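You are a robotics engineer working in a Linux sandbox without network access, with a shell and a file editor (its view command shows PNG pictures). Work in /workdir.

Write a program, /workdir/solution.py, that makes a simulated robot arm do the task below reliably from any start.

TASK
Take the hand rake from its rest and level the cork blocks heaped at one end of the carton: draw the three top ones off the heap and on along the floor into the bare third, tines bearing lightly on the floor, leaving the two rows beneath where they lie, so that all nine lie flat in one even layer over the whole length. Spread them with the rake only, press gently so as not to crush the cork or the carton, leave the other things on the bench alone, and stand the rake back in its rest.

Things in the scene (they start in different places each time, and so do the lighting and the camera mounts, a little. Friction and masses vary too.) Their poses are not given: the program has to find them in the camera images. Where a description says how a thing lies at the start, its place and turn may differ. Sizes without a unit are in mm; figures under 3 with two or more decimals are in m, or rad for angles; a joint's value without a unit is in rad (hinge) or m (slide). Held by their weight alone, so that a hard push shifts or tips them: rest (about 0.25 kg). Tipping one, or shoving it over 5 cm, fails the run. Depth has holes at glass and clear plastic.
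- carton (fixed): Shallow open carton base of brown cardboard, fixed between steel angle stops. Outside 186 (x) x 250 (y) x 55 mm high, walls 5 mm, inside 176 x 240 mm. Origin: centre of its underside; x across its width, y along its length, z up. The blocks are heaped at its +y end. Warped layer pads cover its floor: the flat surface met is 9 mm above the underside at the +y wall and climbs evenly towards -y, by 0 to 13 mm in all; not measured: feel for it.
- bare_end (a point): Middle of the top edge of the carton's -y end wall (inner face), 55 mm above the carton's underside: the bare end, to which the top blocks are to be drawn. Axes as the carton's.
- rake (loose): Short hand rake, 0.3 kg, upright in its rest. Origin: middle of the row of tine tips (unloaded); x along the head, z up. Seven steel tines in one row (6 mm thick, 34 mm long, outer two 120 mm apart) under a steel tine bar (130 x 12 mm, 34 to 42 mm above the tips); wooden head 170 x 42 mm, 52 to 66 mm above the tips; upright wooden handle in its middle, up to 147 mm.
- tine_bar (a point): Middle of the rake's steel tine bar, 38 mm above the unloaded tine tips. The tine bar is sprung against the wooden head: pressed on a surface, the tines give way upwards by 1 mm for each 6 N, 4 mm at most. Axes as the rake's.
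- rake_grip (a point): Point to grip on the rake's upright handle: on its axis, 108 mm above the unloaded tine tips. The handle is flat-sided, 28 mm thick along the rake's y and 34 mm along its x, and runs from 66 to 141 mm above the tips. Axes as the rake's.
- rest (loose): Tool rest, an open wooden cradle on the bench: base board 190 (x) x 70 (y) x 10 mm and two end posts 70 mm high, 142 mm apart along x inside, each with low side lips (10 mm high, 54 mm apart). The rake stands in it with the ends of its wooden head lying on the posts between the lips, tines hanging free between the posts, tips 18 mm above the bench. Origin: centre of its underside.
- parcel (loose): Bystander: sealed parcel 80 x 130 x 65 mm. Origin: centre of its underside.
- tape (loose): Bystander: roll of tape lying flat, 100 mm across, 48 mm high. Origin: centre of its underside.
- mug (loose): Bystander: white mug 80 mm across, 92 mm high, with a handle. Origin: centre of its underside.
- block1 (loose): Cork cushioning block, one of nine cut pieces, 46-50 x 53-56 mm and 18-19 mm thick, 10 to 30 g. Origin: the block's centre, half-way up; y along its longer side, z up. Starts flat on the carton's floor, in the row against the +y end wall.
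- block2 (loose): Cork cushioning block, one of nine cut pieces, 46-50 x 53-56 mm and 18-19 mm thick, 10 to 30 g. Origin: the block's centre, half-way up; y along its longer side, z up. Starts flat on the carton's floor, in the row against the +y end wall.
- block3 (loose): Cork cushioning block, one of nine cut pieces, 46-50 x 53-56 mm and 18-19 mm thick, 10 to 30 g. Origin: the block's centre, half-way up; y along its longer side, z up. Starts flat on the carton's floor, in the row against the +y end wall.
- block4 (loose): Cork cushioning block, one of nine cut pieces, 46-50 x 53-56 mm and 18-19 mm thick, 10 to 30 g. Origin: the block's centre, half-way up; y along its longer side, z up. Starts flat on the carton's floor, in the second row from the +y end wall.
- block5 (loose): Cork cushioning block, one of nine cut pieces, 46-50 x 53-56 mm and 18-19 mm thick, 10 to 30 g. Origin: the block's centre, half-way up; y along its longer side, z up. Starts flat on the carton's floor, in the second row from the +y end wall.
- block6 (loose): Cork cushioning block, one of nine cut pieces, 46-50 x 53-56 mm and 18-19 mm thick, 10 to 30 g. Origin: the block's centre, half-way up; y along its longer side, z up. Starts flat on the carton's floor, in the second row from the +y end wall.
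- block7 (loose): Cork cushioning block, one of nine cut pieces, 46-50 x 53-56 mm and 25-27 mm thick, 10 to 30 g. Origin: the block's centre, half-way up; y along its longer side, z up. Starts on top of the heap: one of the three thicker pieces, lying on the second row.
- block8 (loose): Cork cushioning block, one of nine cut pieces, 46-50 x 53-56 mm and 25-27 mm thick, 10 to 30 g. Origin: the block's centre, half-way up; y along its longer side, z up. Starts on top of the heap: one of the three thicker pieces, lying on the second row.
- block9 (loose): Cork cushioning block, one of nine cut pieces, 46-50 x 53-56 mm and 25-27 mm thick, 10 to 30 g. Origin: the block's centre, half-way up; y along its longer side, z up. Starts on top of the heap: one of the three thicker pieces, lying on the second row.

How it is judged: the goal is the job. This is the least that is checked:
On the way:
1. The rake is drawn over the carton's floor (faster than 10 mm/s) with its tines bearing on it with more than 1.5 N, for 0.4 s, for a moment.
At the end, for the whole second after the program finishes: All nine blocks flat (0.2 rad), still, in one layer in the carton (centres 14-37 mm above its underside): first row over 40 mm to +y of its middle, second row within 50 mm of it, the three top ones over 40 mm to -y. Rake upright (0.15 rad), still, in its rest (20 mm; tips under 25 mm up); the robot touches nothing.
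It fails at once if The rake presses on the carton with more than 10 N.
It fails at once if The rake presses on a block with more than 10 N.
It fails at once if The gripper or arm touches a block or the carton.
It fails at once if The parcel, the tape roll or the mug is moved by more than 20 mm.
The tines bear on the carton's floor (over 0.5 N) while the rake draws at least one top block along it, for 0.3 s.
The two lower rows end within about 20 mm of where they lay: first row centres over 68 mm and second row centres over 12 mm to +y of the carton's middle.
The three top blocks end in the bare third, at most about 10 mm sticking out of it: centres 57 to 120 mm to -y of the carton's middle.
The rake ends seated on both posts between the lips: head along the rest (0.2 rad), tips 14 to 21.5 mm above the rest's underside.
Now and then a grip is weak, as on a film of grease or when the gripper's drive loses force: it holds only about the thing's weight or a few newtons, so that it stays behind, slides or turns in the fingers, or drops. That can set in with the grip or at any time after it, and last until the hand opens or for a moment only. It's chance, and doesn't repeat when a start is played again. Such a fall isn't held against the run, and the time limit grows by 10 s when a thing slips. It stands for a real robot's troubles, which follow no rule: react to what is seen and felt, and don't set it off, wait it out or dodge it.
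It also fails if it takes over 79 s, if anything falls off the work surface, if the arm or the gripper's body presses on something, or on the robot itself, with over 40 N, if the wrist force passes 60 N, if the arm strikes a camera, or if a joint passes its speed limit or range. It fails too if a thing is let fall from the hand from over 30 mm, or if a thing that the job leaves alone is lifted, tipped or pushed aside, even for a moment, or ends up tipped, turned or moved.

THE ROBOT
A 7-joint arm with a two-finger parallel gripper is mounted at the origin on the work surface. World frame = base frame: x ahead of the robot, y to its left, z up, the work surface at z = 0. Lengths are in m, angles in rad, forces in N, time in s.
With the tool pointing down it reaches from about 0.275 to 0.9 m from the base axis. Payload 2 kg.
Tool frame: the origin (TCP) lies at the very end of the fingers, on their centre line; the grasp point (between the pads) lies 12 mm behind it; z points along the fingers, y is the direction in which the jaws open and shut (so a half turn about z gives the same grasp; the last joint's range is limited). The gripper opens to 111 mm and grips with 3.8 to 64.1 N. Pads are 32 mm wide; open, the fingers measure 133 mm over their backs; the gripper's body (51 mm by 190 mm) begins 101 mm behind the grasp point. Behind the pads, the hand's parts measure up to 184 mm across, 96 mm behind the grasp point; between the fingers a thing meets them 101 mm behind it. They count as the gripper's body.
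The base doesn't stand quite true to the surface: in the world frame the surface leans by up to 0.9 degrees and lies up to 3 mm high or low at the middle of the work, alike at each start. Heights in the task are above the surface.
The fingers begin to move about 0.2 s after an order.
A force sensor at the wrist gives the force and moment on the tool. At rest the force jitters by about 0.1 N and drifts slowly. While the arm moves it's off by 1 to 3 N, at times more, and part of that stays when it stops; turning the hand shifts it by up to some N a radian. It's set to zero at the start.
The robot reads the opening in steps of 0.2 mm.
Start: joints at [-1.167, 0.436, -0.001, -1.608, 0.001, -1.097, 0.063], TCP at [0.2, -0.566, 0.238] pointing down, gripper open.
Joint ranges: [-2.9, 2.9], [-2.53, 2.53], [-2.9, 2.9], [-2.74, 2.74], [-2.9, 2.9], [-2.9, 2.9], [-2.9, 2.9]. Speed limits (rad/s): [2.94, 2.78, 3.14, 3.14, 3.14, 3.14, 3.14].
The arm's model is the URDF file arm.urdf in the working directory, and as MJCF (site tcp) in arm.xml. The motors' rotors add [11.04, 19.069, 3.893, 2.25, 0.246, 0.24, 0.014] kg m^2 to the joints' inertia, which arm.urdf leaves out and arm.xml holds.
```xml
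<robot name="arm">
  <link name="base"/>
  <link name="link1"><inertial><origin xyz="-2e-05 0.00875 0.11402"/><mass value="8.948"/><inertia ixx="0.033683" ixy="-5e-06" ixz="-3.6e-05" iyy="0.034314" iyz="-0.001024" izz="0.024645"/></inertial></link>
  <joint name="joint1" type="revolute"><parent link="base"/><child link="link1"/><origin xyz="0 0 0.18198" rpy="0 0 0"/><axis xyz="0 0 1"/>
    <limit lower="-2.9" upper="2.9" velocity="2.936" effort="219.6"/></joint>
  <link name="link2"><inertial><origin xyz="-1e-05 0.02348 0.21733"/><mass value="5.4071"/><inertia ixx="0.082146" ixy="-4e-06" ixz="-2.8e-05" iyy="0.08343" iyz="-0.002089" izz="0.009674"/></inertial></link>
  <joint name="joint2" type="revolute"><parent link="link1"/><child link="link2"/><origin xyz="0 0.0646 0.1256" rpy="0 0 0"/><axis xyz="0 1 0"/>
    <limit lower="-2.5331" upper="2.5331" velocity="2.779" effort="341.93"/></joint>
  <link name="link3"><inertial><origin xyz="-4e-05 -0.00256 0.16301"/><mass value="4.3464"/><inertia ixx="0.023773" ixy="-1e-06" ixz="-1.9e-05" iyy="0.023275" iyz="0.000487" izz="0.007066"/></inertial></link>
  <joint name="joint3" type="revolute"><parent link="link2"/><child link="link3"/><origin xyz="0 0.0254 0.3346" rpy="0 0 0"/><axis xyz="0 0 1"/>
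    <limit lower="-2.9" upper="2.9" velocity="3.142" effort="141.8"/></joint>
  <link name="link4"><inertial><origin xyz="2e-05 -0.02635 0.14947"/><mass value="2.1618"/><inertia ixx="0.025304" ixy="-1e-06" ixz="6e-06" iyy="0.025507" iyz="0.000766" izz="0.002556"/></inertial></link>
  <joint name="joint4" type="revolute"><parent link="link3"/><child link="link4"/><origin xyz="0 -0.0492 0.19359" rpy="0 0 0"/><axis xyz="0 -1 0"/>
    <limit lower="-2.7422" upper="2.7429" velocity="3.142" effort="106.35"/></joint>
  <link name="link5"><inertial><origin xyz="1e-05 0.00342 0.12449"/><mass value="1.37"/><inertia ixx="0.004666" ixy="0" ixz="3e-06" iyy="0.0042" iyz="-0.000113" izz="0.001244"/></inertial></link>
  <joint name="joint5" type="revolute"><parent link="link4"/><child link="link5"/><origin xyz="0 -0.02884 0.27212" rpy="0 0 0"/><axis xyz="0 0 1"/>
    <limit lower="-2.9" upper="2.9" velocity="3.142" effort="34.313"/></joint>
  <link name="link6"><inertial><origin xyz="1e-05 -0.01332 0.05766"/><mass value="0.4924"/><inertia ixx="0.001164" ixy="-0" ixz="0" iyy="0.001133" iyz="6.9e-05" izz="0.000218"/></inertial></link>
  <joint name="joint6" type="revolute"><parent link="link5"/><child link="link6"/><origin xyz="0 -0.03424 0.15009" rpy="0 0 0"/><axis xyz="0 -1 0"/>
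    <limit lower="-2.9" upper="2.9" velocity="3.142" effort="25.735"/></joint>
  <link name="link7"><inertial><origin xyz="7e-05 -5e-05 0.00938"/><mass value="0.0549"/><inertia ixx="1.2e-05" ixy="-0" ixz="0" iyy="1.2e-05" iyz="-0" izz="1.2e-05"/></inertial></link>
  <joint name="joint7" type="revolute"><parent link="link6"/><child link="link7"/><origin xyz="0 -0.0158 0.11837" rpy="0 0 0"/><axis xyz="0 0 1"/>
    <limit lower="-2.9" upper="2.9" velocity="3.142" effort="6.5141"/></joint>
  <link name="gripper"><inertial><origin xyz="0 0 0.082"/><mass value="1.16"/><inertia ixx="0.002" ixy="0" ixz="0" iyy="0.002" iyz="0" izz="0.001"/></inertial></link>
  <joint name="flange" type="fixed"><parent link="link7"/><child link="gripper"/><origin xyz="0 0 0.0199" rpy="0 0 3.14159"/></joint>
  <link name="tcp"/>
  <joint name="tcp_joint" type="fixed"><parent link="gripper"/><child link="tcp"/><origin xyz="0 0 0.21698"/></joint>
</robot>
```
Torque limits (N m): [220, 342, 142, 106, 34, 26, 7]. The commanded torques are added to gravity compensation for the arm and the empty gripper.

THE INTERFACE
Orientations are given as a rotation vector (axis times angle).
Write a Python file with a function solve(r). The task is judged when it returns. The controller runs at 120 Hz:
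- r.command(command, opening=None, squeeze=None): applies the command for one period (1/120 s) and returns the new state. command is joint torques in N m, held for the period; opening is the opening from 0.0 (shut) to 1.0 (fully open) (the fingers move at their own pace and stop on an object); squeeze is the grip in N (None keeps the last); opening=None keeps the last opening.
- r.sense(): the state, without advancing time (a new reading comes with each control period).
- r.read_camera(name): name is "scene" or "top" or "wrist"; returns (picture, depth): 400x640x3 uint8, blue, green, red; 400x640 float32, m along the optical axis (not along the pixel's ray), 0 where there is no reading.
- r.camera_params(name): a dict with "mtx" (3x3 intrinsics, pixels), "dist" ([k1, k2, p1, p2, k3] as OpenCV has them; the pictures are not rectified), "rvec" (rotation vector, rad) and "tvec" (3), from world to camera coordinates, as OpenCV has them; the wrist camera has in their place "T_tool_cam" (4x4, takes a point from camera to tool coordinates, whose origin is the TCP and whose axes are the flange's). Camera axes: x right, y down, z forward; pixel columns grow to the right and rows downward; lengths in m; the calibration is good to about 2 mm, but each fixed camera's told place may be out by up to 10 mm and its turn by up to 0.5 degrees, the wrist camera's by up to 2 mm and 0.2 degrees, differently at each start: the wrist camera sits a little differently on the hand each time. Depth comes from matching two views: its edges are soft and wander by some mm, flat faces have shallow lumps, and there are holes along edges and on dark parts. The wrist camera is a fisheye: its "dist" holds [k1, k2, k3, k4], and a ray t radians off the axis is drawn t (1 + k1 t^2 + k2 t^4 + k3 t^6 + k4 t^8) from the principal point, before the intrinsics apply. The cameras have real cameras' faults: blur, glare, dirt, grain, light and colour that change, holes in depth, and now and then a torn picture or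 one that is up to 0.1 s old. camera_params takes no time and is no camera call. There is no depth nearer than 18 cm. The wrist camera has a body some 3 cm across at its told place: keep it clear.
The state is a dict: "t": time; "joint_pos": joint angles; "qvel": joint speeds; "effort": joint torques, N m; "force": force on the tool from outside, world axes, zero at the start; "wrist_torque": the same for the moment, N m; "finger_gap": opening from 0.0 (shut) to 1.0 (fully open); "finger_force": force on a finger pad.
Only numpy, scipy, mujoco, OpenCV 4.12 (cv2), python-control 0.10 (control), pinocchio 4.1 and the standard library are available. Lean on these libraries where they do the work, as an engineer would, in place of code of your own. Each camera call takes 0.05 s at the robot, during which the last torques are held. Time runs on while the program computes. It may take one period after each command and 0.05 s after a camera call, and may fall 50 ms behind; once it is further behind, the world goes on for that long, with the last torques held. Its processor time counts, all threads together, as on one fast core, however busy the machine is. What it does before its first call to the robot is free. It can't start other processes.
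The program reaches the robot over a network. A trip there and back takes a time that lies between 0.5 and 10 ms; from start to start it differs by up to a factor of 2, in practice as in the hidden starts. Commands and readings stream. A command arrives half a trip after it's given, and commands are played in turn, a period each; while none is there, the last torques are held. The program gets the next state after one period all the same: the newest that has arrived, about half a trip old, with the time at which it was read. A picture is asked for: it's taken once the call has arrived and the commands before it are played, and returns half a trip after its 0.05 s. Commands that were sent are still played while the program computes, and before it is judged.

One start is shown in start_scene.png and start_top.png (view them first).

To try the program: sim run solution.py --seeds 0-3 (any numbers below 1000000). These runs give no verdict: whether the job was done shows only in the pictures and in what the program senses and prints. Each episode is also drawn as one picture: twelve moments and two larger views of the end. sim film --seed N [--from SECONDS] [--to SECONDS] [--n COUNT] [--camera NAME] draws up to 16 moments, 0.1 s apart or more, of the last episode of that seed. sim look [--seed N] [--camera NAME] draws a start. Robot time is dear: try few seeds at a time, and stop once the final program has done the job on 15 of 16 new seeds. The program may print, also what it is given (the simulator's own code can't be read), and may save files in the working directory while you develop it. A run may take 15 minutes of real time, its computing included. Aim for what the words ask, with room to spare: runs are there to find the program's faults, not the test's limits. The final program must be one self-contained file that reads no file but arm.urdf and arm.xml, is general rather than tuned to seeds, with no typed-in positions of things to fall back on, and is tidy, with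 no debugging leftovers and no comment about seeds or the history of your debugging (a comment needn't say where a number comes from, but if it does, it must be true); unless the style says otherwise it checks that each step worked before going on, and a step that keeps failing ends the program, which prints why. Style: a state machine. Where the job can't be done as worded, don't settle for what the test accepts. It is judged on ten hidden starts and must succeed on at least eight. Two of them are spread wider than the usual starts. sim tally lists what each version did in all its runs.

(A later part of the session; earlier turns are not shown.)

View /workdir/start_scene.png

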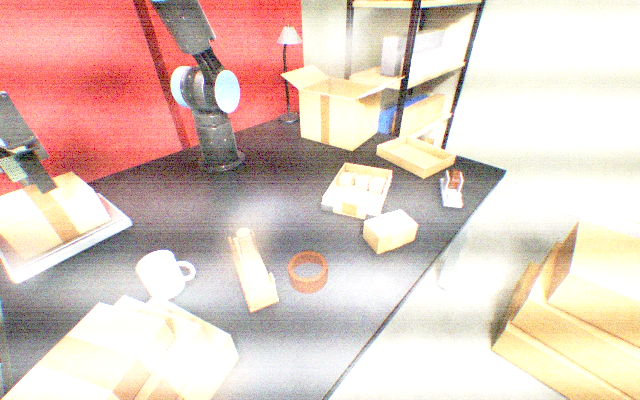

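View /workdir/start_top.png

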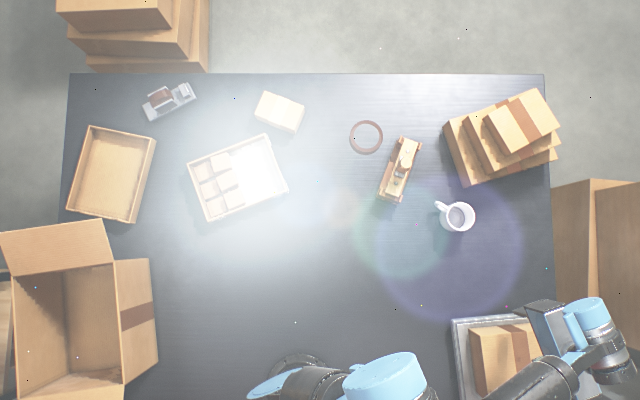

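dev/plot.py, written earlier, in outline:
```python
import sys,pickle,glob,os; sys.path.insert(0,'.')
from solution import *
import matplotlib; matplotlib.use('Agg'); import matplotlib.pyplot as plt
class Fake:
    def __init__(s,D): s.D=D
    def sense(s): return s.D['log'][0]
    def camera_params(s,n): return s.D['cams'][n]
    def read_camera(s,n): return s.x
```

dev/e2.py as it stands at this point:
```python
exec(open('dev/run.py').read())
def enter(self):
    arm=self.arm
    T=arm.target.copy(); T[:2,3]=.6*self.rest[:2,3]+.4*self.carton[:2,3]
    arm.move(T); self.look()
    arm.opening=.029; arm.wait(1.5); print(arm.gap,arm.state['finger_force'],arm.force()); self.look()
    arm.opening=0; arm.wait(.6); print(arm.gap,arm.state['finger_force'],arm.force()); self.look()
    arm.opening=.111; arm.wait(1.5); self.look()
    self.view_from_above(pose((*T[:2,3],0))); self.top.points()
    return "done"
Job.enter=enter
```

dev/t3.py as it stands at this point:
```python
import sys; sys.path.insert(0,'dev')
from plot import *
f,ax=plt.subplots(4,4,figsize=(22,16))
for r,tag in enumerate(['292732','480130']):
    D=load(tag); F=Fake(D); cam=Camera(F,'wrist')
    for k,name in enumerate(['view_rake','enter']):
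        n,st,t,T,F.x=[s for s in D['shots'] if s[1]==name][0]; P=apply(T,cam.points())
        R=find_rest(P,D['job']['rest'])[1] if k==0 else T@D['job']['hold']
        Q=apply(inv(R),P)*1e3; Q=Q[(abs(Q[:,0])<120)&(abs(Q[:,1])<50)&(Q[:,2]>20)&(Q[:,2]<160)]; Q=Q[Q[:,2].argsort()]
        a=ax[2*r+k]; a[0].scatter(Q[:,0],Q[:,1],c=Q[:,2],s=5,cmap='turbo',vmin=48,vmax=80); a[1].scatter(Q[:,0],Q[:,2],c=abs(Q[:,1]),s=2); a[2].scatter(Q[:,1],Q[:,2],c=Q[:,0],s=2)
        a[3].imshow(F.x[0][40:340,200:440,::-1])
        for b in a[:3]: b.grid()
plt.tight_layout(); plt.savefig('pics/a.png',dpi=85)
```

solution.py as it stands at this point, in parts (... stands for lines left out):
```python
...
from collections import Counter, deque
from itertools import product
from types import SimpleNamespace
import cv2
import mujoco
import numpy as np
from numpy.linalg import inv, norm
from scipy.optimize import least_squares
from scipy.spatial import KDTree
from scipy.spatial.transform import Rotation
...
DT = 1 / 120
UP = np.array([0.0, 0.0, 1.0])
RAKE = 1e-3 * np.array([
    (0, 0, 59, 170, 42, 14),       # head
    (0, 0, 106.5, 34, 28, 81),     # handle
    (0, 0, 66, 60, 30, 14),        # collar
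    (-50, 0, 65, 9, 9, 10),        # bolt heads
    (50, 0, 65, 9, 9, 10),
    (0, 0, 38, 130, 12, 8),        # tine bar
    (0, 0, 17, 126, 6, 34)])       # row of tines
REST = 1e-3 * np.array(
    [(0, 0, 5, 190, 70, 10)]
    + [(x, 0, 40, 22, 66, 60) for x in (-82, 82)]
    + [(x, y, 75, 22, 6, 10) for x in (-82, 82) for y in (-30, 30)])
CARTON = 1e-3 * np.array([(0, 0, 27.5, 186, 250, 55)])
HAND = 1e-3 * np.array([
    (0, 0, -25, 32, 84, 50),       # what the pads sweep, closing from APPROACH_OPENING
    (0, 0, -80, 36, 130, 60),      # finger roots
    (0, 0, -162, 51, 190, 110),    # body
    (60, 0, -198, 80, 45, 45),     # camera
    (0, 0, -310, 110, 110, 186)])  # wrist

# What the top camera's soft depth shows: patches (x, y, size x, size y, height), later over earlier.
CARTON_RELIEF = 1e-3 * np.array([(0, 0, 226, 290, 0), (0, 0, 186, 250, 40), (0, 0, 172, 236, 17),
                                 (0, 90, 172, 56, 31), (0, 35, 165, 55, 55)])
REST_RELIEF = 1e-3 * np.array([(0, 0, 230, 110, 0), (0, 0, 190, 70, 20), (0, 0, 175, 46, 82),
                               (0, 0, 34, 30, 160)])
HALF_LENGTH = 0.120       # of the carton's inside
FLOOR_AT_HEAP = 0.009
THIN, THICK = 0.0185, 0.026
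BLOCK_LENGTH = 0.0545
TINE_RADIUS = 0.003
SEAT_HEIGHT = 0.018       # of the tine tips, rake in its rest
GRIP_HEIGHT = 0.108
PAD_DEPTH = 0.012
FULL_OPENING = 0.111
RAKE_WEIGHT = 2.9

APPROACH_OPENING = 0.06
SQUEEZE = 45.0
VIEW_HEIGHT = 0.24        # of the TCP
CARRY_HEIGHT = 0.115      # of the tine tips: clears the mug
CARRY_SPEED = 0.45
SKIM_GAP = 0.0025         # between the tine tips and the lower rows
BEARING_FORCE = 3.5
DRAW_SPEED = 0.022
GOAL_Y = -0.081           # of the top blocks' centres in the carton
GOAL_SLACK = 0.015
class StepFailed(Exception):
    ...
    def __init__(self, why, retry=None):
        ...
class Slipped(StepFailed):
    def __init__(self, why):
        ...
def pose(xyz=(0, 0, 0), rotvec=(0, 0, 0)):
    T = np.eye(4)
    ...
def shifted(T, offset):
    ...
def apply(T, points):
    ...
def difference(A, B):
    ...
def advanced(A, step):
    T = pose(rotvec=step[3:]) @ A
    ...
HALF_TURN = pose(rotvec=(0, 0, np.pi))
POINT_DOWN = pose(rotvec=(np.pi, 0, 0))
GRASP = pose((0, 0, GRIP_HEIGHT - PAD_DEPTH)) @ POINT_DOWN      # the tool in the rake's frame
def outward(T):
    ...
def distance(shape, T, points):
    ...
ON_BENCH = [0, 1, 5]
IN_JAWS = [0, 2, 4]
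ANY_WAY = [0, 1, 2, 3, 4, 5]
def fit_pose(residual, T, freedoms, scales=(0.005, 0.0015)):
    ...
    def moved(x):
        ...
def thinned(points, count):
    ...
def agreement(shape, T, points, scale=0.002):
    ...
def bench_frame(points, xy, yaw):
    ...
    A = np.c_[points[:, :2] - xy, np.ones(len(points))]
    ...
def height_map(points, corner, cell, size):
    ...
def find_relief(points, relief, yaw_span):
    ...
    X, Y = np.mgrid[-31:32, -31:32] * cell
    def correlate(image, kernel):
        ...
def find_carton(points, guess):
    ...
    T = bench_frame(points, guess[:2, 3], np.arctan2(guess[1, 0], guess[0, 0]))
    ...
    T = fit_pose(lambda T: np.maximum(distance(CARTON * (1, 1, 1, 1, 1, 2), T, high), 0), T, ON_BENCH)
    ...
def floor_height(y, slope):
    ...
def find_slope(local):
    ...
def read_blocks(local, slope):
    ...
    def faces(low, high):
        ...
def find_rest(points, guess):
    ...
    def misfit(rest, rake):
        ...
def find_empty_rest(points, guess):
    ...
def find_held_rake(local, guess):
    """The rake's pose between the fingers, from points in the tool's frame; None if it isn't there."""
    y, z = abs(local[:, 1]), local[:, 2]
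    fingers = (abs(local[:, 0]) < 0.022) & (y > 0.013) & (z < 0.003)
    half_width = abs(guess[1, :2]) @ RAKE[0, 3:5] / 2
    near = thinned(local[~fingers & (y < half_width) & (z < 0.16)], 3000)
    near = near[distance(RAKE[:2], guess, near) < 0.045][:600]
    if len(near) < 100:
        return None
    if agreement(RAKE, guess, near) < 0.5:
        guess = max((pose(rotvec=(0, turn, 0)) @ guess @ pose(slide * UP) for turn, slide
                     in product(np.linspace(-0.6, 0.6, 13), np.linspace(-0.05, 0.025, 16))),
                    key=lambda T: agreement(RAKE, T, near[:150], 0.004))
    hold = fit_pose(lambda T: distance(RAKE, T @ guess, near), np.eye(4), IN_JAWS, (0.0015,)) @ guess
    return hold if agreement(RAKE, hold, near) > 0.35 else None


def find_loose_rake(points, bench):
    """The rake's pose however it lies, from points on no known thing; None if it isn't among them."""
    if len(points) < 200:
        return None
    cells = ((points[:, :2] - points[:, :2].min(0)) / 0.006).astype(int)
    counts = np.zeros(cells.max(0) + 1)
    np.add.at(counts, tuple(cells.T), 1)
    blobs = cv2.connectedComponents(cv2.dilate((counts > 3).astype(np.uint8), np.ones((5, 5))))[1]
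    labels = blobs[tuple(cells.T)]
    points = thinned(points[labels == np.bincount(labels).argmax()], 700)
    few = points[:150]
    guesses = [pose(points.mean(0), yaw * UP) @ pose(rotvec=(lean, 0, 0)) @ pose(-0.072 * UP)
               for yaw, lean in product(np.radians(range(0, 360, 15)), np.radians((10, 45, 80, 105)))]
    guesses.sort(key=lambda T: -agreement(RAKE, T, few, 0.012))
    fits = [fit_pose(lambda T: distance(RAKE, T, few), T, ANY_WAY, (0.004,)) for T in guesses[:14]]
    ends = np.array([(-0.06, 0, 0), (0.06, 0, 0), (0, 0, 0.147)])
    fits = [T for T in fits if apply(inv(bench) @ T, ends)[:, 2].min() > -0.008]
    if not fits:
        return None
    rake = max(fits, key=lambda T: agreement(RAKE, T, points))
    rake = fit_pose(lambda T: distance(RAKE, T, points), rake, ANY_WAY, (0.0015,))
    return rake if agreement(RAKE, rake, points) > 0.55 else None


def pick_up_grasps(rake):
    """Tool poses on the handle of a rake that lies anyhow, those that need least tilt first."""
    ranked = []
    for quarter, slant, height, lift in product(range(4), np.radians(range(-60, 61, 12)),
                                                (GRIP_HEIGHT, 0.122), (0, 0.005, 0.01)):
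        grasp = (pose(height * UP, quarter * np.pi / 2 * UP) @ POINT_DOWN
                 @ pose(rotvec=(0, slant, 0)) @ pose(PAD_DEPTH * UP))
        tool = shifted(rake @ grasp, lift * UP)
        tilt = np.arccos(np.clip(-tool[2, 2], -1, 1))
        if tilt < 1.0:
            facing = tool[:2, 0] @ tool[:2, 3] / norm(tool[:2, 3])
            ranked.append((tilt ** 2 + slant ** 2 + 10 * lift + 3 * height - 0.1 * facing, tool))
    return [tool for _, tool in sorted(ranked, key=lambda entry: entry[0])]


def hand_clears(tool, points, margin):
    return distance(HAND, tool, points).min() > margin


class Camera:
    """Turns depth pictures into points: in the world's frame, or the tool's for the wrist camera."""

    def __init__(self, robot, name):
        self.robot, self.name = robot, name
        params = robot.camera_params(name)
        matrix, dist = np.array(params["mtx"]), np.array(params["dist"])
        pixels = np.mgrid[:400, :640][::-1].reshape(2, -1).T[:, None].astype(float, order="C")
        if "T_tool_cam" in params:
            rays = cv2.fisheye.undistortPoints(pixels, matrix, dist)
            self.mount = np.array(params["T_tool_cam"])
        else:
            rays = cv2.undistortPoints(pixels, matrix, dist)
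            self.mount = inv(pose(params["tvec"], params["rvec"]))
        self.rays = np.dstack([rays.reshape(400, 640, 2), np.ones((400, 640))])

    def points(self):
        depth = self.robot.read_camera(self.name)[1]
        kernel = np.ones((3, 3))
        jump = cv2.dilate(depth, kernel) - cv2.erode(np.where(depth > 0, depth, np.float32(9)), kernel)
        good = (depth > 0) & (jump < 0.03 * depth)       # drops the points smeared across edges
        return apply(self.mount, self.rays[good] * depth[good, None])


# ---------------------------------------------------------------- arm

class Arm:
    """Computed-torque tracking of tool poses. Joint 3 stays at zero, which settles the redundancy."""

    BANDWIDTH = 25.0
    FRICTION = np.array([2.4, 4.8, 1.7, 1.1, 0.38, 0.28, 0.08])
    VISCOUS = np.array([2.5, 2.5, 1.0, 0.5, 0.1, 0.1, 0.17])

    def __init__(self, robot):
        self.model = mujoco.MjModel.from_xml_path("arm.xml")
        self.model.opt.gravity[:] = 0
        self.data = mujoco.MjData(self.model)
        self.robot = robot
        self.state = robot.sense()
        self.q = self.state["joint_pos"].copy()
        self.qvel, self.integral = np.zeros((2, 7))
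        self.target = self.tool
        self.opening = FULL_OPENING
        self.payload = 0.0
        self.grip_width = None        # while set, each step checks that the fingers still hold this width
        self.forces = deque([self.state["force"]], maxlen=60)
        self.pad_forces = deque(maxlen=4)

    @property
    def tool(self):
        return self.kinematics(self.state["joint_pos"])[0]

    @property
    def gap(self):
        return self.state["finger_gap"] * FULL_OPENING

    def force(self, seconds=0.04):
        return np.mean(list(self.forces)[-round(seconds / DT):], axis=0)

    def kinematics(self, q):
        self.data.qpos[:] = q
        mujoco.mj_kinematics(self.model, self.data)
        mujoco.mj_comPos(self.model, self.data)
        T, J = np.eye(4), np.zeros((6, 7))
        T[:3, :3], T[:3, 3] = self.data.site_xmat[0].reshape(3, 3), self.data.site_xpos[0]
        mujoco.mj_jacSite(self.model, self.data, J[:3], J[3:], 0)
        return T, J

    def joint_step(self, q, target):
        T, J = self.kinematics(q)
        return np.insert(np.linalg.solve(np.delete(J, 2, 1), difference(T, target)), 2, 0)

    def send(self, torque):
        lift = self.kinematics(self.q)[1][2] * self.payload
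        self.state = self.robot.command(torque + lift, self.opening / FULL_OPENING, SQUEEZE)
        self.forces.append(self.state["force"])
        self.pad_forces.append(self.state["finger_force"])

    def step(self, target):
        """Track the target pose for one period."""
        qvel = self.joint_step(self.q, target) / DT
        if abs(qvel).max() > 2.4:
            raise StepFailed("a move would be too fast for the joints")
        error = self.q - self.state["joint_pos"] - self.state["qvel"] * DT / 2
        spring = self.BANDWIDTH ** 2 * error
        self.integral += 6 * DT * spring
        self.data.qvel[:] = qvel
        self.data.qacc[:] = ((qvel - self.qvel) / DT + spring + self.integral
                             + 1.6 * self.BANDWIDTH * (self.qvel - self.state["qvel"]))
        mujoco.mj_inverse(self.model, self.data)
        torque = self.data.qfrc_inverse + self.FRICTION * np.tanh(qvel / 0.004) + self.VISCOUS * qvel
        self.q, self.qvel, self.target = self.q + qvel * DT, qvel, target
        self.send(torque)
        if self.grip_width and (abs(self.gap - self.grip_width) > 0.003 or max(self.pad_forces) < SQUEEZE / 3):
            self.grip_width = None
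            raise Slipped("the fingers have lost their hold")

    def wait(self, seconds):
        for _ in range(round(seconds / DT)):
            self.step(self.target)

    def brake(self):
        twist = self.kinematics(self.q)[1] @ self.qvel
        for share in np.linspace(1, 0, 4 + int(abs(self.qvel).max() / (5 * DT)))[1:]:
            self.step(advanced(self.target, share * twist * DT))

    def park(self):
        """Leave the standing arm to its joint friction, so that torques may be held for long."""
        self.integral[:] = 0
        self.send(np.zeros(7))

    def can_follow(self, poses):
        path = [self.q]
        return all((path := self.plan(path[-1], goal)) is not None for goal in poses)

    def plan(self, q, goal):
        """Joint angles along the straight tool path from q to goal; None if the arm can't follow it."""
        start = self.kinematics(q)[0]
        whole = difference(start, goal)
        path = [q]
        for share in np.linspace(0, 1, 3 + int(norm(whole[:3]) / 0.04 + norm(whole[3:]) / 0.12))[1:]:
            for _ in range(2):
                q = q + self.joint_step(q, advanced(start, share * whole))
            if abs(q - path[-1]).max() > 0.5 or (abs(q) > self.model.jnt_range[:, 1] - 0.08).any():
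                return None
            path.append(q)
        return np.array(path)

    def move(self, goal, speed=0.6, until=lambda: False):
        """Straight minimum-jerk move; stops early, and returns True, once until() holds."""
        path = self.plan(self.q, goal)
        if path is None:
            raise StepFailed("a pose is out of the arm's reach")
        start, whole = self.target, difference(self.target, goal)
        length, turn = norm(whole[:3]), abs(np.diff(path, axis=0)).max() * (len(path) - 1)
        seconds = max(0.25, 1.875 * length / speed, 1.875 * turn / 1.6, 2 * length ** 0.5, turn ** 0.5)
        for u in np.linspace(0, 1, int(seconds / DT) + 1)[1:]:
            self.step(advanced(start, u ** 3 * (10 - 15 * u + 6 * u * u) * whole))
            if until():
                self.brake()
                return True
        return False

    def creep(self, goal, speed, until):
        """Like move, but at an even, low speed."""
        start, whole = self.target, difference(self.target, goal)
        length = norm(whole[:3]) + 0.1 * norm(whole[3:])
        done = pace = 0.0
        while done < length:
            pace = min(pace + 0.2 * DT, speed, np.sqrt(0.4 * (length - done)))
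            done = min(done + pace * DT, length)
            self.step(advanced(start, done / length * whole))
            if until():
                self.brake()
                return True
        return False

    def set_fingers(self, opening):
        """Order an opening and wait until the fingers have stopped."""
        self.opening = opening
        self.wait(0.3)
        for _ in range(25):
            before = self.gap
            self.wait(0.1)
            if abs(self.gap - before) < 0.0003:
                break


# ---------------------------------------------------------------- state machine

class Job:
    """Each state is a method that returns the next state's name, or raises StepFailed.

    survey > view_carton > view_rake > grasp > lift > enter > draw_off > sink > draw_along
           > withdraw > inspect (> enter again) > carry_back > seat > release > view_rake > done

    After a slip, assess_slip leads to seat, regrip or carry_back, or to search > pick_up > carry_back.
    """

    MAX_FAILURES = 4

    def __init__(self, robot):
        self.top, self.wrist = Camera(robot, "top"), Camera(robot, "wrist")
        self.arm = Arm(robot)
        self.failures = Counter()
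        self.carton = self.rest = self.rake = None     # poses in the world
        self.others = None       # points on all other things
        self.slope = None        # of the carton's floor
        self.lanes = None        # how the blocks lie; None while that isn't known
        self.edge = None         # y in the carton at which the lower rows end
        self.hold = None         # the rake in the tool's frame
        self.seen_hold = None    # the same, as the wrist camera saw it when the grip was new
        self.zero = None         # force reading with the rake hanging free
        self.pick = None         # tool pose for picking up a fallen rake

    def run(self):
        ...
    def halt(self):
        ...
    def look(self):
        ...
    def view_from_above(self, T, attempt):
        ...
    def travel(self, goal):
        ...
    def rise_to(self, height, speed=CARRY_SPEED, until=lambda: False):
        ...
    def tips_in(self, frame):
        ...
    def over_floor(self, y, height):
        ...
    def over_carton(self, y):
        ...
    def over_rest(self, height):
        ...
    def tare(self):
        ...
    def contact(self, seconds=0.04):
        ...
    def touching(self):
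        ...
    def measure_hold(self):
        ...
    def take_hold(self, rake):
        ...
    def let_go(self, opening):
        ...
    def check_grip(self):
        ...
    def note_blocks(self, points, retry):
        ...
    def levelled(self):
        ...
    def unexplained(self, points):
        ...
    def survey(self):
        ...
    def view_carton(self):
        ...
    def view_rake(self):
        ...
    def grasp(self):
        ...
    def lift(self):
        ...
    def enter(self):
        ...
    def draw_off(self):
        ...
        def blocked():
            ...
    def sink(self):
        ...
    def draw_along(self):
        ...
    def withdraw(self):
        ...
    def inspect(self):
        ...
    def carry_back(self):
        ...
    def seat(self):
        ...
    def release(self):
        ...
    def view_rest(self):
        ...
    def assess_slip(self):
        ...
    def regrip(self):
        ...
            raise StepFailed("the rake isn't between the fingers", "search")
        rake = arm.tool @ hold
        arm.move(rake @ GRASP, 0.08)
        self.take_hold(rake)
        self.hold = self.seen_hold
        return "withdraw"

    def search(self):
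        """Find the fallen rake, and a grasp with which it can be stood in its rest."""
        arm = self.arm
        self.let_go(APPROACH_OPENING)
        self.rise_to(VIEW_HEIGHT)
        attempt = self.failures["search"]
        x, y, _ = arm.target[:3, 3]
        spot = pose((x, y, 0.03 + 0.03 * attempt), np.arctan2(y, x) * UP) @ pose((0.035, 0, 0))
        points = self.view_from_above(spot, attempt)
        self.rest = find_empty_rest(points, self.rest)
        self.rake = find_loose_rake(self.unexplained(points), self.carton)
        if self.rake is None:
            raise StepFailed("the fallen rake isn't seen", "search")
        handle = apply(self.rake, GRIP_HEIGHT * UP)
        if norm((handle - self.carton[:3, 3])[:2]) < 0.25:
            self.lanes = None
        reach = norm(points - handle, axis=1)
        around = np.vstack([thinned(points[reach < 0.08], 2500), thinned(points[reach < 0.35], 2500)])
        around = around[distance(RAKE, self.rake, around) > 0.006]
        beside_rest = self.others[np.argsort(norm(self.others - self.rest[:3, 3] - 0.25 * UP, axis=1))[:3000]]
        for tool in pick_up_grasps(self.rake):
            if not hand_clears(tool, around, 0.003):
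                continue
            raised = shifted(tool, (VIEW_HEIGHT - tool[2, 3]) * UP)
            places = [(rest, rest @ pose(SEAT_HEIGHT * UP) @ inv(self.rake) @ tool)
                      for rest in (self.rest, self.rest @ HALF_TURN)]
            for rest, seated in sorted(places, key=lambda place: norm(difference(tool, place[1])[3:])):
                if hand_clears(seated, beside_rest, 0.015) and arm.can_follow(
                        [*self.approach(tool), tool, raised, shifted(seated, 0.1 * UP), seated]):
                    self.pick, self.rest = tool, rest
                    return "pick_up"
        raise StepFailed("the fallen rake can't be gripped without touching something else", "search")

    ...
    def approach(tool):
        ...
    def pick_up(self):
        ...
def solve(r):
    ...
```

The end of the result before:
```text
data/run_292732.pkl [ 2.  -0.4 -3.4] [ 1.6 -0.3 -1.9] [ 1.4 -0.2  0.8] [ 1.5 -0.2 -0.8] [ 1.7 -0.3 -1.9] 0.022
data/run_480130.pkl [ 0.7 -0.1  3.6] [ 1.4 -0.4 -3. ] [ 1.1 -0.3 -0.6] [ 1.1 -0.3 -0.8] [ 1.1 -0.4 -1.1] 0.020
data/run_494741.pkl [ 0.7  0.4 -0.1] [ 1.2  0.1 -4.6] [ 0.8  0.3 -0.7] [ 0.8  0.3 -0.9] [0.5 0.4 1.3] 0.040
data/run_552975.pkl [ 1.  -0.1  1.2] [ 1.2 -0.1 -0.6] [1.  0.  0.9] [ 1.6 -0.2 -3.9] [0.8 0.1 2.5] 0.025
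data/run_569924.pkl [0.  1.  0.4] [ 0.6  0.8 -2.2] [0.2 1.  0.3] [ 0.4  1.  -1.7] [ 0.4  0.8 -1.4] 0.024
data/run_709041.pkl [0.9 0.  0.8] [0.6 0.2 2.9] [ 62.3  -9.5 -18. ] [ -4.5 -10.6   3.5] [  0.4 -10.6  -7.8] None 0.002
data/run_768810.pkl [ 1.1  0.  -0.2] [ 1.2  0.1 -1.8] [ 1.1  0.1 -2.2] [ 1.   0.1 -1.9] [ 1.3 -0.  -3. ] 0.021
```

```bash
cd /workdir; python3 - <<'E'
s=open('solution.py').read()
s=s.replace("""    return hold if agreement(RAKE, hold, near) > 0.35 else None
""","""    along = apply(inv(hold), near[abs(distance(RAKE, hold, near)) < 0.002])[:, 0]
    return hold if len(along) > 0.4 * len(near) and np.ptp(np.percentile(along, (3, 97))) > 0.045 else None
""")
open('solution.py','w').write(s)
E
cat > dev/fault.sh <<'E'
# usage: fault.sh seed state delay kind(loose|weak) duration
f=dev/f_$1.py
cat > $f <<P
exec(open('dev/run.py').read())
_solve=solve; S=dict(t=None,over=False)
def fault(p,o,sq):
    t=p.job.arm.state['t']
    if S['t'] is None and p.state=='$2' and t-p.t0>=$3: S['t']=t; print('FAULT at',t)
    if S['t'] is None: return o,sq
    if '$4'=='loose' and t<S['t']+$5+.6: p.job.arm.pad_forces.append(45)
    if o>0 or t>S['t']+$5: S['over']=True
    if S['over']: return o,sq
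    return (.0283/.111,sq) if '$4'=='loose' else (o,3.8)
def solve(r): _solve(r,fault)
P
echo "== $@"; sim run $f --seeds $1 | grep -v -e '^1 run' -e printed:
E
bash dev/fault.sh 7 lift 0 loose 6; bash dev/fault.sh 8 enter 0.5 loose 0.4; bash dev/fault.sh 9 draw_along 1.5 loose 6
```

```text
== 7 lift 0 loose 6
seed 7: ran (40.74 s, 1.12 s of it while the program computed)
  peaks (forces smoothed over 0.04 s; joint_speed as a share of its limit): {'wrist_N': 4.65, 'joint_speed': 0.46}
      view_carton slope 0.016 front=10 rear=62 centre=36 low_front=67 flat=0 | front=5 rear=59 centre=32 low_front=64 flat=0 | front=-2 rear=53 centre=26 low_front=67 flat=0
    FAULT at 7.7917
    8.9 s, lift: the rake has moved in the fingers; going to assess_slip
      inspect slope 0.016 front=-104 rear=-56 centre=-80 low_front=10 flat=1 | front=-107 rear=-56 centre=-81 low_front=7 flat=1 | front=-107 rear=-56 centre=-81 low_front=10 flat=1
    Done: the blocks lie in one layer and the rake stands in its rest.
    583413 survey@0.1 view_carton@1.2 view_rake@3.6 grasp@5.0 lift@7.8 assess_slip@8.9 seat@9.0 release@9.1 view_rake@10.6 grasp@11.2 lift@14.1 enter@15.8 draw_off@20.2 sink@23.8 draw_along@25.8 withdraw@29.0 inspect@30.5 carry_back@31.7 seat@33.5 release@37.0 view_rake@38.6
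seed 7 drawn, picture: /workdir/pics/film_16_7.png
== 8 enter 0.5 loose 0.4
seed 8: ran (20.63 s, 2.02 s of it while the program computed)
  peaks (forces smoothed over 0.04 s; joint_speed as a share of its limit): {'wrist_N': 4.04, 'joint_speed': 0.49}
      view_carton slope 0.048 front=10 rear=62 centre=36 low_front=70 flat=0 | front=10 rear=64 centre=37 low_front=70 flat=0 | front=7 rear=62 centre=34 low_front=67 flat=0
    FAULT at 10.075
    11.0 s, enter: the fingers have lost their hold; going to assess_slip
    13.2 s, search: the fallen rake can't be gripped without touching something else; going to search
    15.3 s, search: the fallen rake can't be gripped without touching something else; going to search
    17.3 s, search: the fallen rake can't be gripped without touching something else; going to search
    Giving up in state search: the fallen rake can't be gripped without touching something else
    878764 survey@0.1 view_carton@1.3 view_rake@3.6 grasp@5.0 lift@7.9 enter@9.6 assess_slip@11.0 search@11.2 search@13.2 search@15.3 search@17.3
seed 8 drawn, picture: /workdir/pics/film_17_8.png
== 9 draw_along 1.5 loose 6
seed 9: ran (37.59 s, 1.2 s of it while the program computed)
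  peaks (forces smoothed over 0.04 s; joint_speed as a share of its limit): {'wrist_N': 4.59, 'joint_speed': 0.47}
      view_carton slope 0.038 front=2 rear=53 centre=27 low_front=64 flat=0 | front=7 rear=62 centre=34 low_front=68 flat=0 | front=5 rear=56 centre=30 low_front=67 flat=0
    FAULT at 21.375
    23.9 s, withdraw: the rake has moved in the fingers; going to assess_slip
      inspect slope 0.038 front=-104 rear=-56 centre=-80 low_front=10 flat=1 | front=-105 rear=-56 centre=-80 low_front=7 flat=1 | front=-106 rear=-56 centre=-81 low_front=7 flat=1
    Done: the blocks lie in one layer and the rake stands in its rest.
    365402 survey@0.1 view_carton@1.3 view_rake@4.1 grasp@5.4 lift@8.2 enter@9.9 draw_off@14.4 sink@17.9 draw_along@19.9 withdraw@23.0 assess_slip@23.9 regrip@24.1 withdraw@25.9 inspect@27.5 carry_back@28.6 seat@30.2 release@33.8 view_rake@35.4
seed 9 drawn, picture: /workdir/pics/film_18_9.png
```

View /workdir/pics/film_17_8.png

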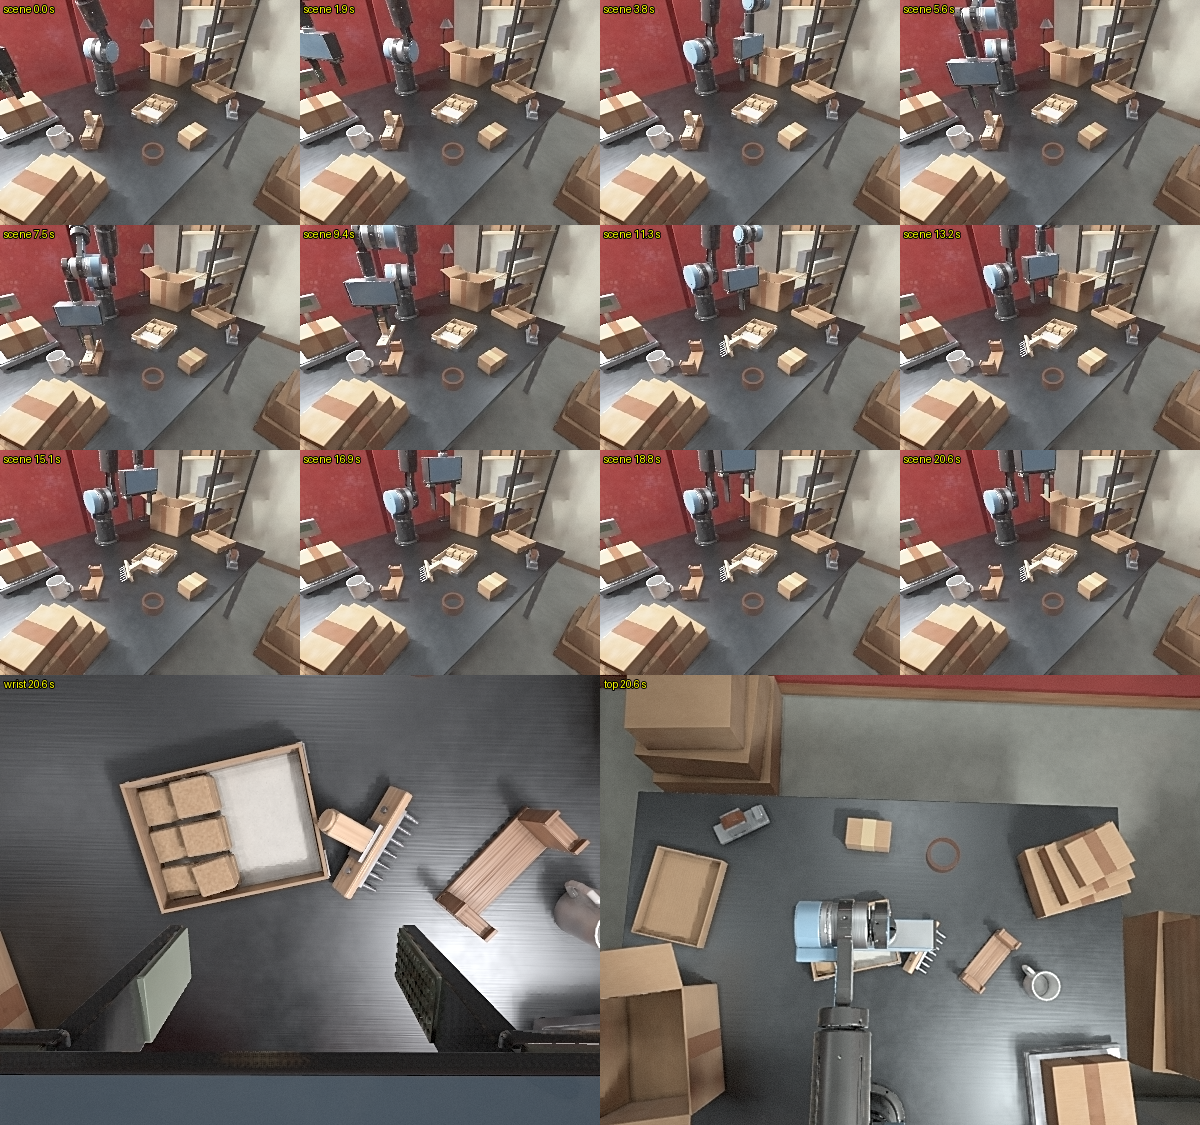

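```bash
cd /workdir; cp data/run_878764.pkl data/drop8.pkl; cat > dev/t5.py <<'E'
import sys,time; sys.path.insert(0,'dev')
from plot import *
np.set_printoptions(precision=3,suppress=True,linewidth=200)
D=pickle.load(open(sys.argv[1],'rb')); F=Fake(D); j=Job(F); vars(j).update(D['job'])
f,ax=plt.subplots(2,4,figsize=(22,11)); i=0
for n,st,t,T,F.x in D['shots']:
    if st!='search' or i>3: continue
    P=apply(T,j.wrist.points()); j.arm.target=T; j.arm.q=[l for l in D['log'] if l['t']<=t][-1]['qr']
    U=j.unexplained(P); R=find_loose_rake(U,j.carton); print(len(U),R)
    if R is None: ax[0,i].scatter(U[:,0],U[:,1],c=U[:,2],s=2); i+=1; continue
    h=apply(R,GRIP_HEIGHT*UP); A=P[norm(P-h,axis=1)<.13]; d=distance(RAKE,R,A); Q=apply(inv(R),A)*1e3
    ax[0,i].scatter(Q[:,0],Q[:,2],c=np.clip(d,0,.012),s=2); k=abs(Q[:,0])<45; ax[1,i].scatter(Q[k,2],Q[k,1],c=np.clip(d[k],0,.012),s=2); ax[1,i].axis('equal')
    A=A[d>.006]
    if i==0:
      for g in pick_up_grasps(R)[:40]:
        d=distance(HAND,g,A); G=inv(R)@g
        print('tilt %.0f slant %.0f'%(np.degrees(np.arccos(-g[2,2])),np.degrees(np.arccos(-G[2,2]))),apply(G,-PAD_DEPTH*UP),'%.4f'%d.min(),(d<.003).sum(),apply(inv(g),A[d.argmin()]),j.arm.can_follow([*j.approach(g),g]))
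    i+=1
plt.tight_layout(); plt.savefig('pics/a.png',dpi=80)
E
python3 dev/t5.py data/drop8.pkl
```

View /workdir/pics/a.png

```text
6447 [[-0.836 -0.233  0.496  0.463]
 [ 0.547 -0.408  0.73  -0.169]
 [ 0.032  0.883  0.469  0.007]
 [ 0.     0.     0.     1.   ]]
tilt 26 slant 36 [0.    0.    0.108] -0.0046 60 [ 0.011 -0.037 -0.016] True
tilt 38 slant 24 [ 0.    -0.     0.108] -0.0050 68 [ 0.011 -0.036 -0.017] True
tilt 26 slant 36 [0.    0.    0.122] -0.0080 95 [ 0.007 -0.034 -0.008] True
tilt 26 slant 36 [0.    0.004 0.11 ] -0.0034 48 [ 0.013 -0.038 -0.01 ] True
tilt 38 slant 24 [0.    0.    0.122] -0.0081 97 [ 0.008 -0.034 -0.01 ] True
tilt 26 slant 36 [0.    0.    0.108] -0.0046 60 [-0.011  0.037 -0.016] True
tilt 38 slant 24 [0.    0.004 0.11 ] -0.0034 51 [ 0.013 -0.038 -0.013] True
tilt 38 slant 24 [ 0.    -0.     0.108] -0.0050 68 [-0.011  0.036 -0.017] True
tilt 26 slant 36 [0.    0.004 0.124] -0.0051 75 [ 0.01  -0.034 -0.005] True
tilt 26 slant 36 [0.    0.009 0.113] -0.0026 36 [ 0.013 -0.039 -0.004] True
tilt 38 slant 24 [0.    0.004 0.124] -0.0053 78 [ 0.011 -0.034 -0.006] True
tilt 26 slant 36 [0.    0.    0.122] -0.0080 95 [-0.007  0.034 -0.008] True
tilt 26 slant 36 [0.    0.004 0.11 ] -0.0034 48 [-0.013  0.038 -0.01 ] True
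tilt 38 slant 24 [0.    0.009 0.113] -0.0017 35 [ 0.013 -0.04  -0.008] True
tilt 38 slant 24 [0.    0.    0.122] -0.0081 97 [-0.008  0.034 -0.01 ] True
tilt 38 slant 24 [0.    0.004 0.11 ] -0.0034 51 [-0.013  0.038 -0.013] True
tilt 26 slant 36 [0.    0.009 0.127] -0.0012 41 [ 0.015 -0.029 -0.002] True
tilt 14 slant 48 [0.    0.    0.108] -0.0046 55 [ 0.011 -0.037 -0.013] True
tilt 38 slant 24 [0.    0.009 0.127] -0.0020 36 [ 0.014 -0.034 -0.003] True
tilt 26 slant 36 [0.    0.004 0.124] -0.0051 75 [-0.01   0.034 -0.005] True
tilt 26 slant 36 [0.    0.009 0.113] -0.0026 36 [-0.013  0.039 -0.004] True
tilt 38 slant 24 [0.    0.004 0.124] -0.0053 78 [-0.011  0.034 -0.006] True
tilt 38 slant 24 [0.    0.009 0.113] -0.0017 35 [-0.013  0.04  -0.008] True
tilt 14 slant 48 [0.    0.    0.122] -0.0075 94 [ 0.007 -0.034 -0.008] True
tilt 14 slant 48 [0.    0.004 0.11 ] -0.0038 50 [ 0.012 -0.038 -0.008] True
tilt 26 slant 36 [0.    0.009 0.127] -0.0012 41 [-0.015  0.029 -0.002] True
tilt 50 slant 12 [ 0.    -0.     0.108] -0.0062 89 [ 0.01  -0.035 -0.023] True
tilt 38 slant 24 [0.    0.009 0.127] -0.0020 36 [-0.014  0.034 -0.003] True
tilt 14 slant 48 [0.    0.    0.108] -0.0046 55 [-0.011  0.037 -0.013] True
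tilt 14 slant 48 [0.    0.004 0.124] -0.0041 79 [ 0.011 -0.03  -0.004] True
tilt 50 slant 12 [0.    0.    0.122] -0.0080 98 [ 0.008 -0.034 -0.011] True
tilt 14 slant 48 [0.    0.009 0.113] -0.0030 42 [ 0.012 -0.039 -0.005] True
tilt 50 slant 12 [ 0.    -0.     0.108] -0.0062 89 [-0.01   0.035 -0.023] True
tilt 50 slant 12 [0.    0.004 0.11 ] -0.0038 63 [ 0.012 -0.038 -0.016] True
tilt 14 slant 48 [0.    0.    0.122] -0.0075 94 [-0.007  0.034 -0.008] True
tilt 14 slant 48 [0.    0.004 0.11 ] -0.0038 50 [-0.012  0.038 -0.008] True
tilt 14 slant 48 [0.    0.009 0.127] 0.0006 23 [ 0.016 -0.026  0.001] True
tilt 50 slant 12 [0.    0.    0.122] -0.0080 98 [-0.008  0.034 -0.011] True
tilt 50 slant 12 [0.    0.004 0.124] -0.0053 81 [ 0.011 -0.035 -0.006] True
tilt 50 slant 12 [0.    0.004 0.11 ] -0.0038 63 [-0.012  0.038 -0.016] True
5178 [[-0.885 -0.228  0.405  0.47 ]
 [ 0.465 -0.41   0.784 -0.18 ]
 [-0.013  0.883  0.47   0.004]
 [ 0.     0.     0.     1.   ]]
4458 [[-0.889 -0.22   0.402  0.47 ]
 [ 0.458 -0.411  0.788 -0.18 ]
 [-0.008  0.885  0.466  0.004]
 [ 0.     0.     0.     1.   ]]
3719 [[-0.884 -0.218  0.414  0.467]
 [ 0.468 -0.4    0.788 -0.18 ]
 [-0.006  0.89   0.456  0.005]
 [ 0.     0.     0.     1.   ]]
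```

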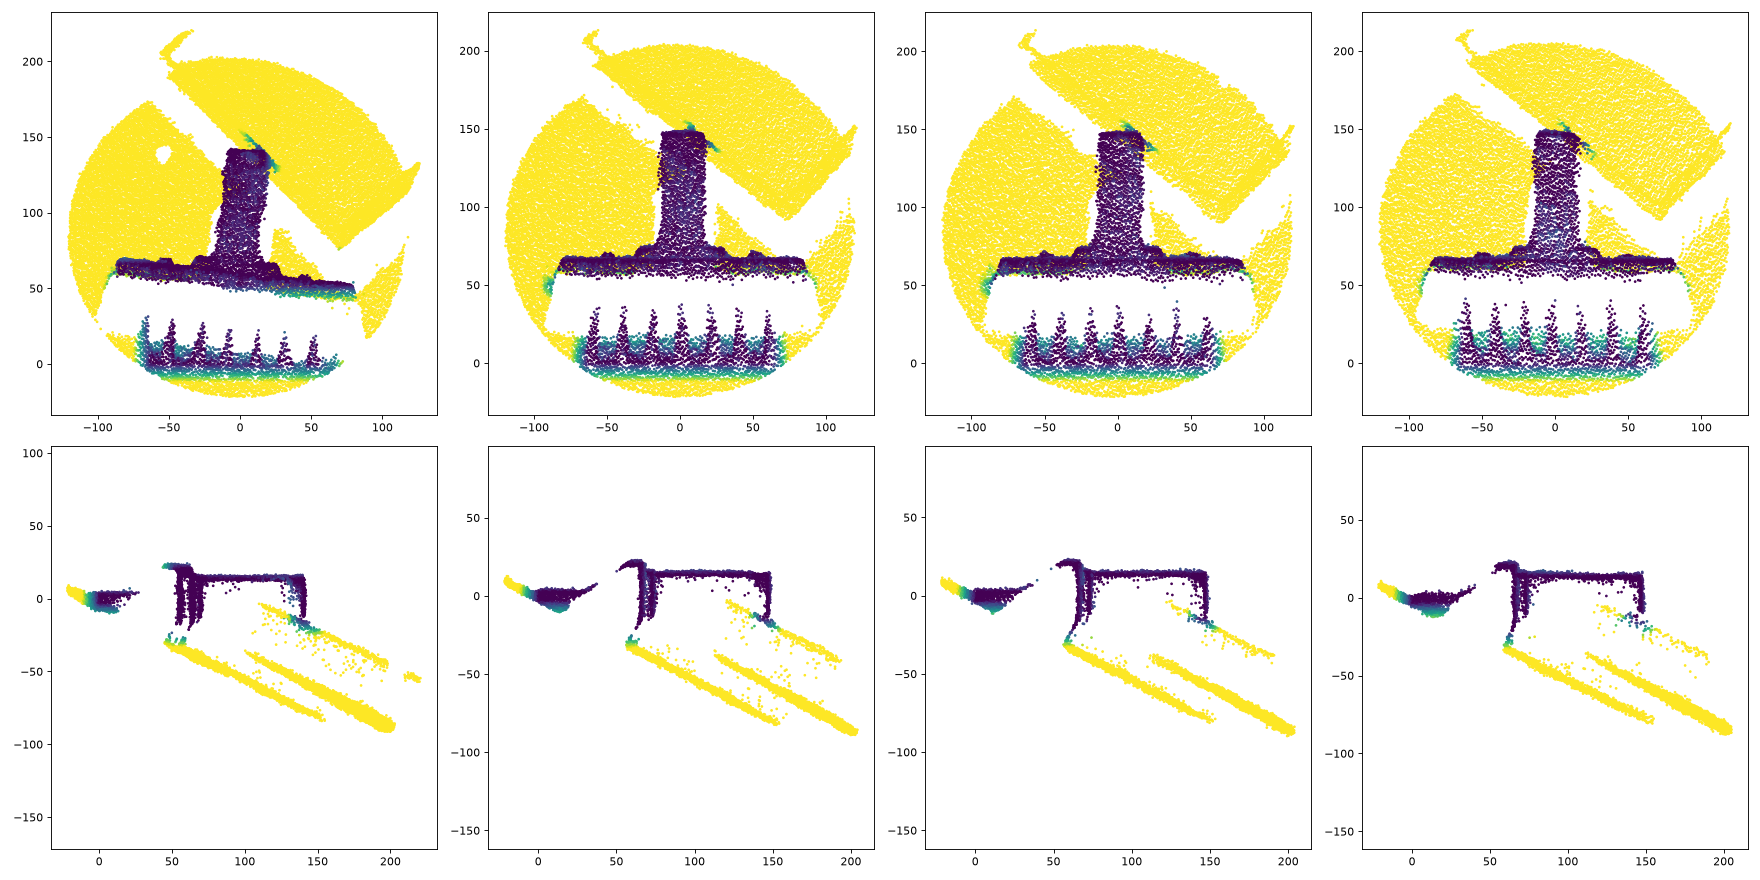

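```bash
cd /workdir; python3 - <<'E'
s=open('solution.py').read()
def rep(a,b):
    global s
    assert s.count(a)==1,a
    s=s.replace(a,b)
rep("(0, 0, -25, 32, 84, 50), ","(0, 0, -25, 32, 74, 50), ")
rep("APPROACH_OPENING = 0.06","APPROACH_OPENING = 0.052")
rep("""range(-60, 61, 12)),
                                                (GRIP_HEIGHT, 0.122), (0, 0.005, 0.01)):""","""range(-72, 73, 12)),
                                                (0.096, GRIP_HEIGHT, 0.124), (0, 0.005, 0.01, 0.015)):""")
rep("tilt ** 2 + slant ** 2 + 10 * lift + 3 * height - 0.1 * facing, tool))","cost, tool))")
rep("            ranked.append((cost","            cost = tilt ** 2 + slant ** 2 + 25 * lift + 10 * abs(height - GRIP_HEIGHT) - 0.1 * facing\n            ranked.append((cost")
rep("""    rake = fit_pose(lambda T: distance(RAKE, T, points), rake, ANY_WAY, (0.0015,))
    return rake if agreement(RAKE, rake, points) > 0.55 else None
""","""    # The fit can settle on the wrong face of the thin head, so it is restarted from nearby poses.
    fits = [fit_pose(lambda T: distance(RAKE, T, points), rake @ pose(slide * UP, (0, turn, 0)), ANY_WAY, (0.002,))
            for slide, turn in product((-0.008, 0, 0.008), (-0.12, 0, 0.12))]
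    rake = max(fits, key=lambda T: agreement(RAKE, T, points))
    return rake if agreement(RAKE, rake, points) > 0.55 else None
""")
a=s.index("    def search(self):"); b=s.index("        reach = norm(points - handle")
s=s[:a]+'''    def search(self):
        """Find the fallen rake: under the hand first, then along the way it was carried."""
        self.let_go(APPROACH_OPENING)
        self.rise_to(VIEW_HEIGHT)
        attempt = self.failures["search"]
        places = self.arm.target, (self.rest + self.carton) / 2, self.carton, self.rest
        x, y = places[attempt][:2, 3]
        for _ in range(2):
            spot = pose((x, y, 0.03), np.arctan2(y, x) * UP) @ pose((0.015, 0, 0))
            self.scene = self.view_from_above(spot, attempt + self.failures["plan_pick_up"])
            self.rest = find_empty_rest(self.scene, self.rest)
            self.rake = find_loose_rake(self.unexplained(self.scene), self.carton)
            if self.rake is None:
                raise StepFailed("the fallen rake isn't seen", "search")
            middle = apply(self.rake, 0.07 * UP)[:2]
            if norm(middle - (x, y)) < 0.05:
                break
            x, y = middle
        if norm(middle - self.carton[:2, 3]) < 0.25:
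            self.lanes = None
        return "plan_pick_up"

    def plan_pick_up(self):
        """Choose a grasp with which the fallen rake can be both taken and stood in its rest."""
        arm, points = self.arm, self.scene
        handle = apply(self.rake, GRIP_HEIGHT * UP)
'''+s[b:]
rep("""        self.pick = None  ""","""        self.scene = None        # points around a fallen rake
        self.pick = None  """)
rep("or to search > pick_up > carry_back.","or to\n    search > plan_pick_up > pick_up > carry_back.")
open('solution.py','w').write(s)
E
sed -i 's/for g in pick_up_grasps(R)\[:40\]:/for g in [g for g in pick_up_grasps(R) if hand_clears(g,A,.003)][:6]:/; s/print(len(U),R)/print(len(U),R,R is not None and agreement(RAKE,R,U))/' dev/t5.py; python3 dev/t5.py data/drop8.pkl; bash dev/fault.sh 8 enter 0.5 loose 0.4
```

```text
6447 [[-0.886 -0.224  0.406  0.468]
 [ 0.463 -0.408  0.786 -0.179]
 [-0.01   0.885  0.465  0.004]
 [ 0.     0.     0.     1.   ]] 0.7578642393301146
tilt 26 slant 36 [0.    0.    0.096] 0.0049 0 [ 0.02  -0.039 -0.032] True
tilt 26 slant 36 [0.    0.    0.096] 0.0049 0 [-0.02   0.039 -0.032] True
tilt 26 slant 36 [-0.     0.004  0.098] 0.0064 0 [ 0.02  -0.042 -0.026] True
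tilt 38 slant 24 [-0.     0.004  0.098] 0.0035 0 [ 0.019 -0.037 -0.033] True
tilt 14 slant 48 [0.    0.    0.096] 0.0072 0 [ 0.021 -0.042 -0.026] True
tilt 26 slant 36 [-0.     0.004  0.098] 0.0064 0 [-0.02   0.042 -0.026] True
5178 [[-0.885 -0.228  0.405  0.47 ]
 [ 0.465 -0.41   0.784 -0.18 ]
 [-0.013  0.883  0.469  0.004]
 [ 0.     0.     0.     1.   ]] 0.748345450388189
4458 [[-0.889 -0.22   0.402  0.47 ]
 [ 0.458 -0.411  0.788 -0.18 ]
 [-0.008  0.885  0.466  0.004]
 [ 0.     0.     0.     1.   ]] 0.7301064693367143
3719 [[-0.884 -0.218  0.414  0.467]
 [ 0.468 -0.399  0.788 -0.18 ]
 [-0.007  0.89   0.455  0.005]
 [ 0.     0.     0.     1.   ]] 0.6631641711372648
== 8 enter 0.5 loose 0.4
seed 8: ran (35.33 s, 4.6 s of it while the program computed)
  peaks (forces smoothed over 0.04 s; joint_speed as a share of its limit): {'wrist_N': 11.94, 'joint_speed': 0.5}
      view_carton slope 0.048 front=10 rear=62 centre=36 low_front=70 flat=0 | front=10 rear=64 centre=37 low_front=70 flat=0 | front=7 rear=62 centre=34 low_front=67 flat=0
    FAULT at 10.0833
    11.1 s, enter: the fingers have lost their hold; going to assess_slip
    15.1 s, plan_pick_up: the fallen rake can't be gripped without touching something else; going to search
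    17.3 s, plan_pick_up: the fallen rake can't be gripped without touching something else; going to search
    26.4 s, pick_up: the rake is caught on something; going to search
    31.6 s, plan_pick_up: the fallen rake can't be gripped without touching something else; going to search
    Giving up in state plan_pick_up: the fallen rake can't be gripped without touching something else
    878764 survey@0.1 view_carton@1.3 view_rake@3.6 grasp@5.1 lift@7.9 enter@9.6 assess_slip@11.1 search@11.2 plan_pick_up@14.2 search@15.1 plan_pick_up@16.6 search@17.3 plan_pick_up@18.8 pick_up@18.8 search@26.4 plan_pick_up@30.8 search@31.6 plan_pick_up@33.1
seed 8 drawn, picture: /workdir/pics/film_19_8.png
```

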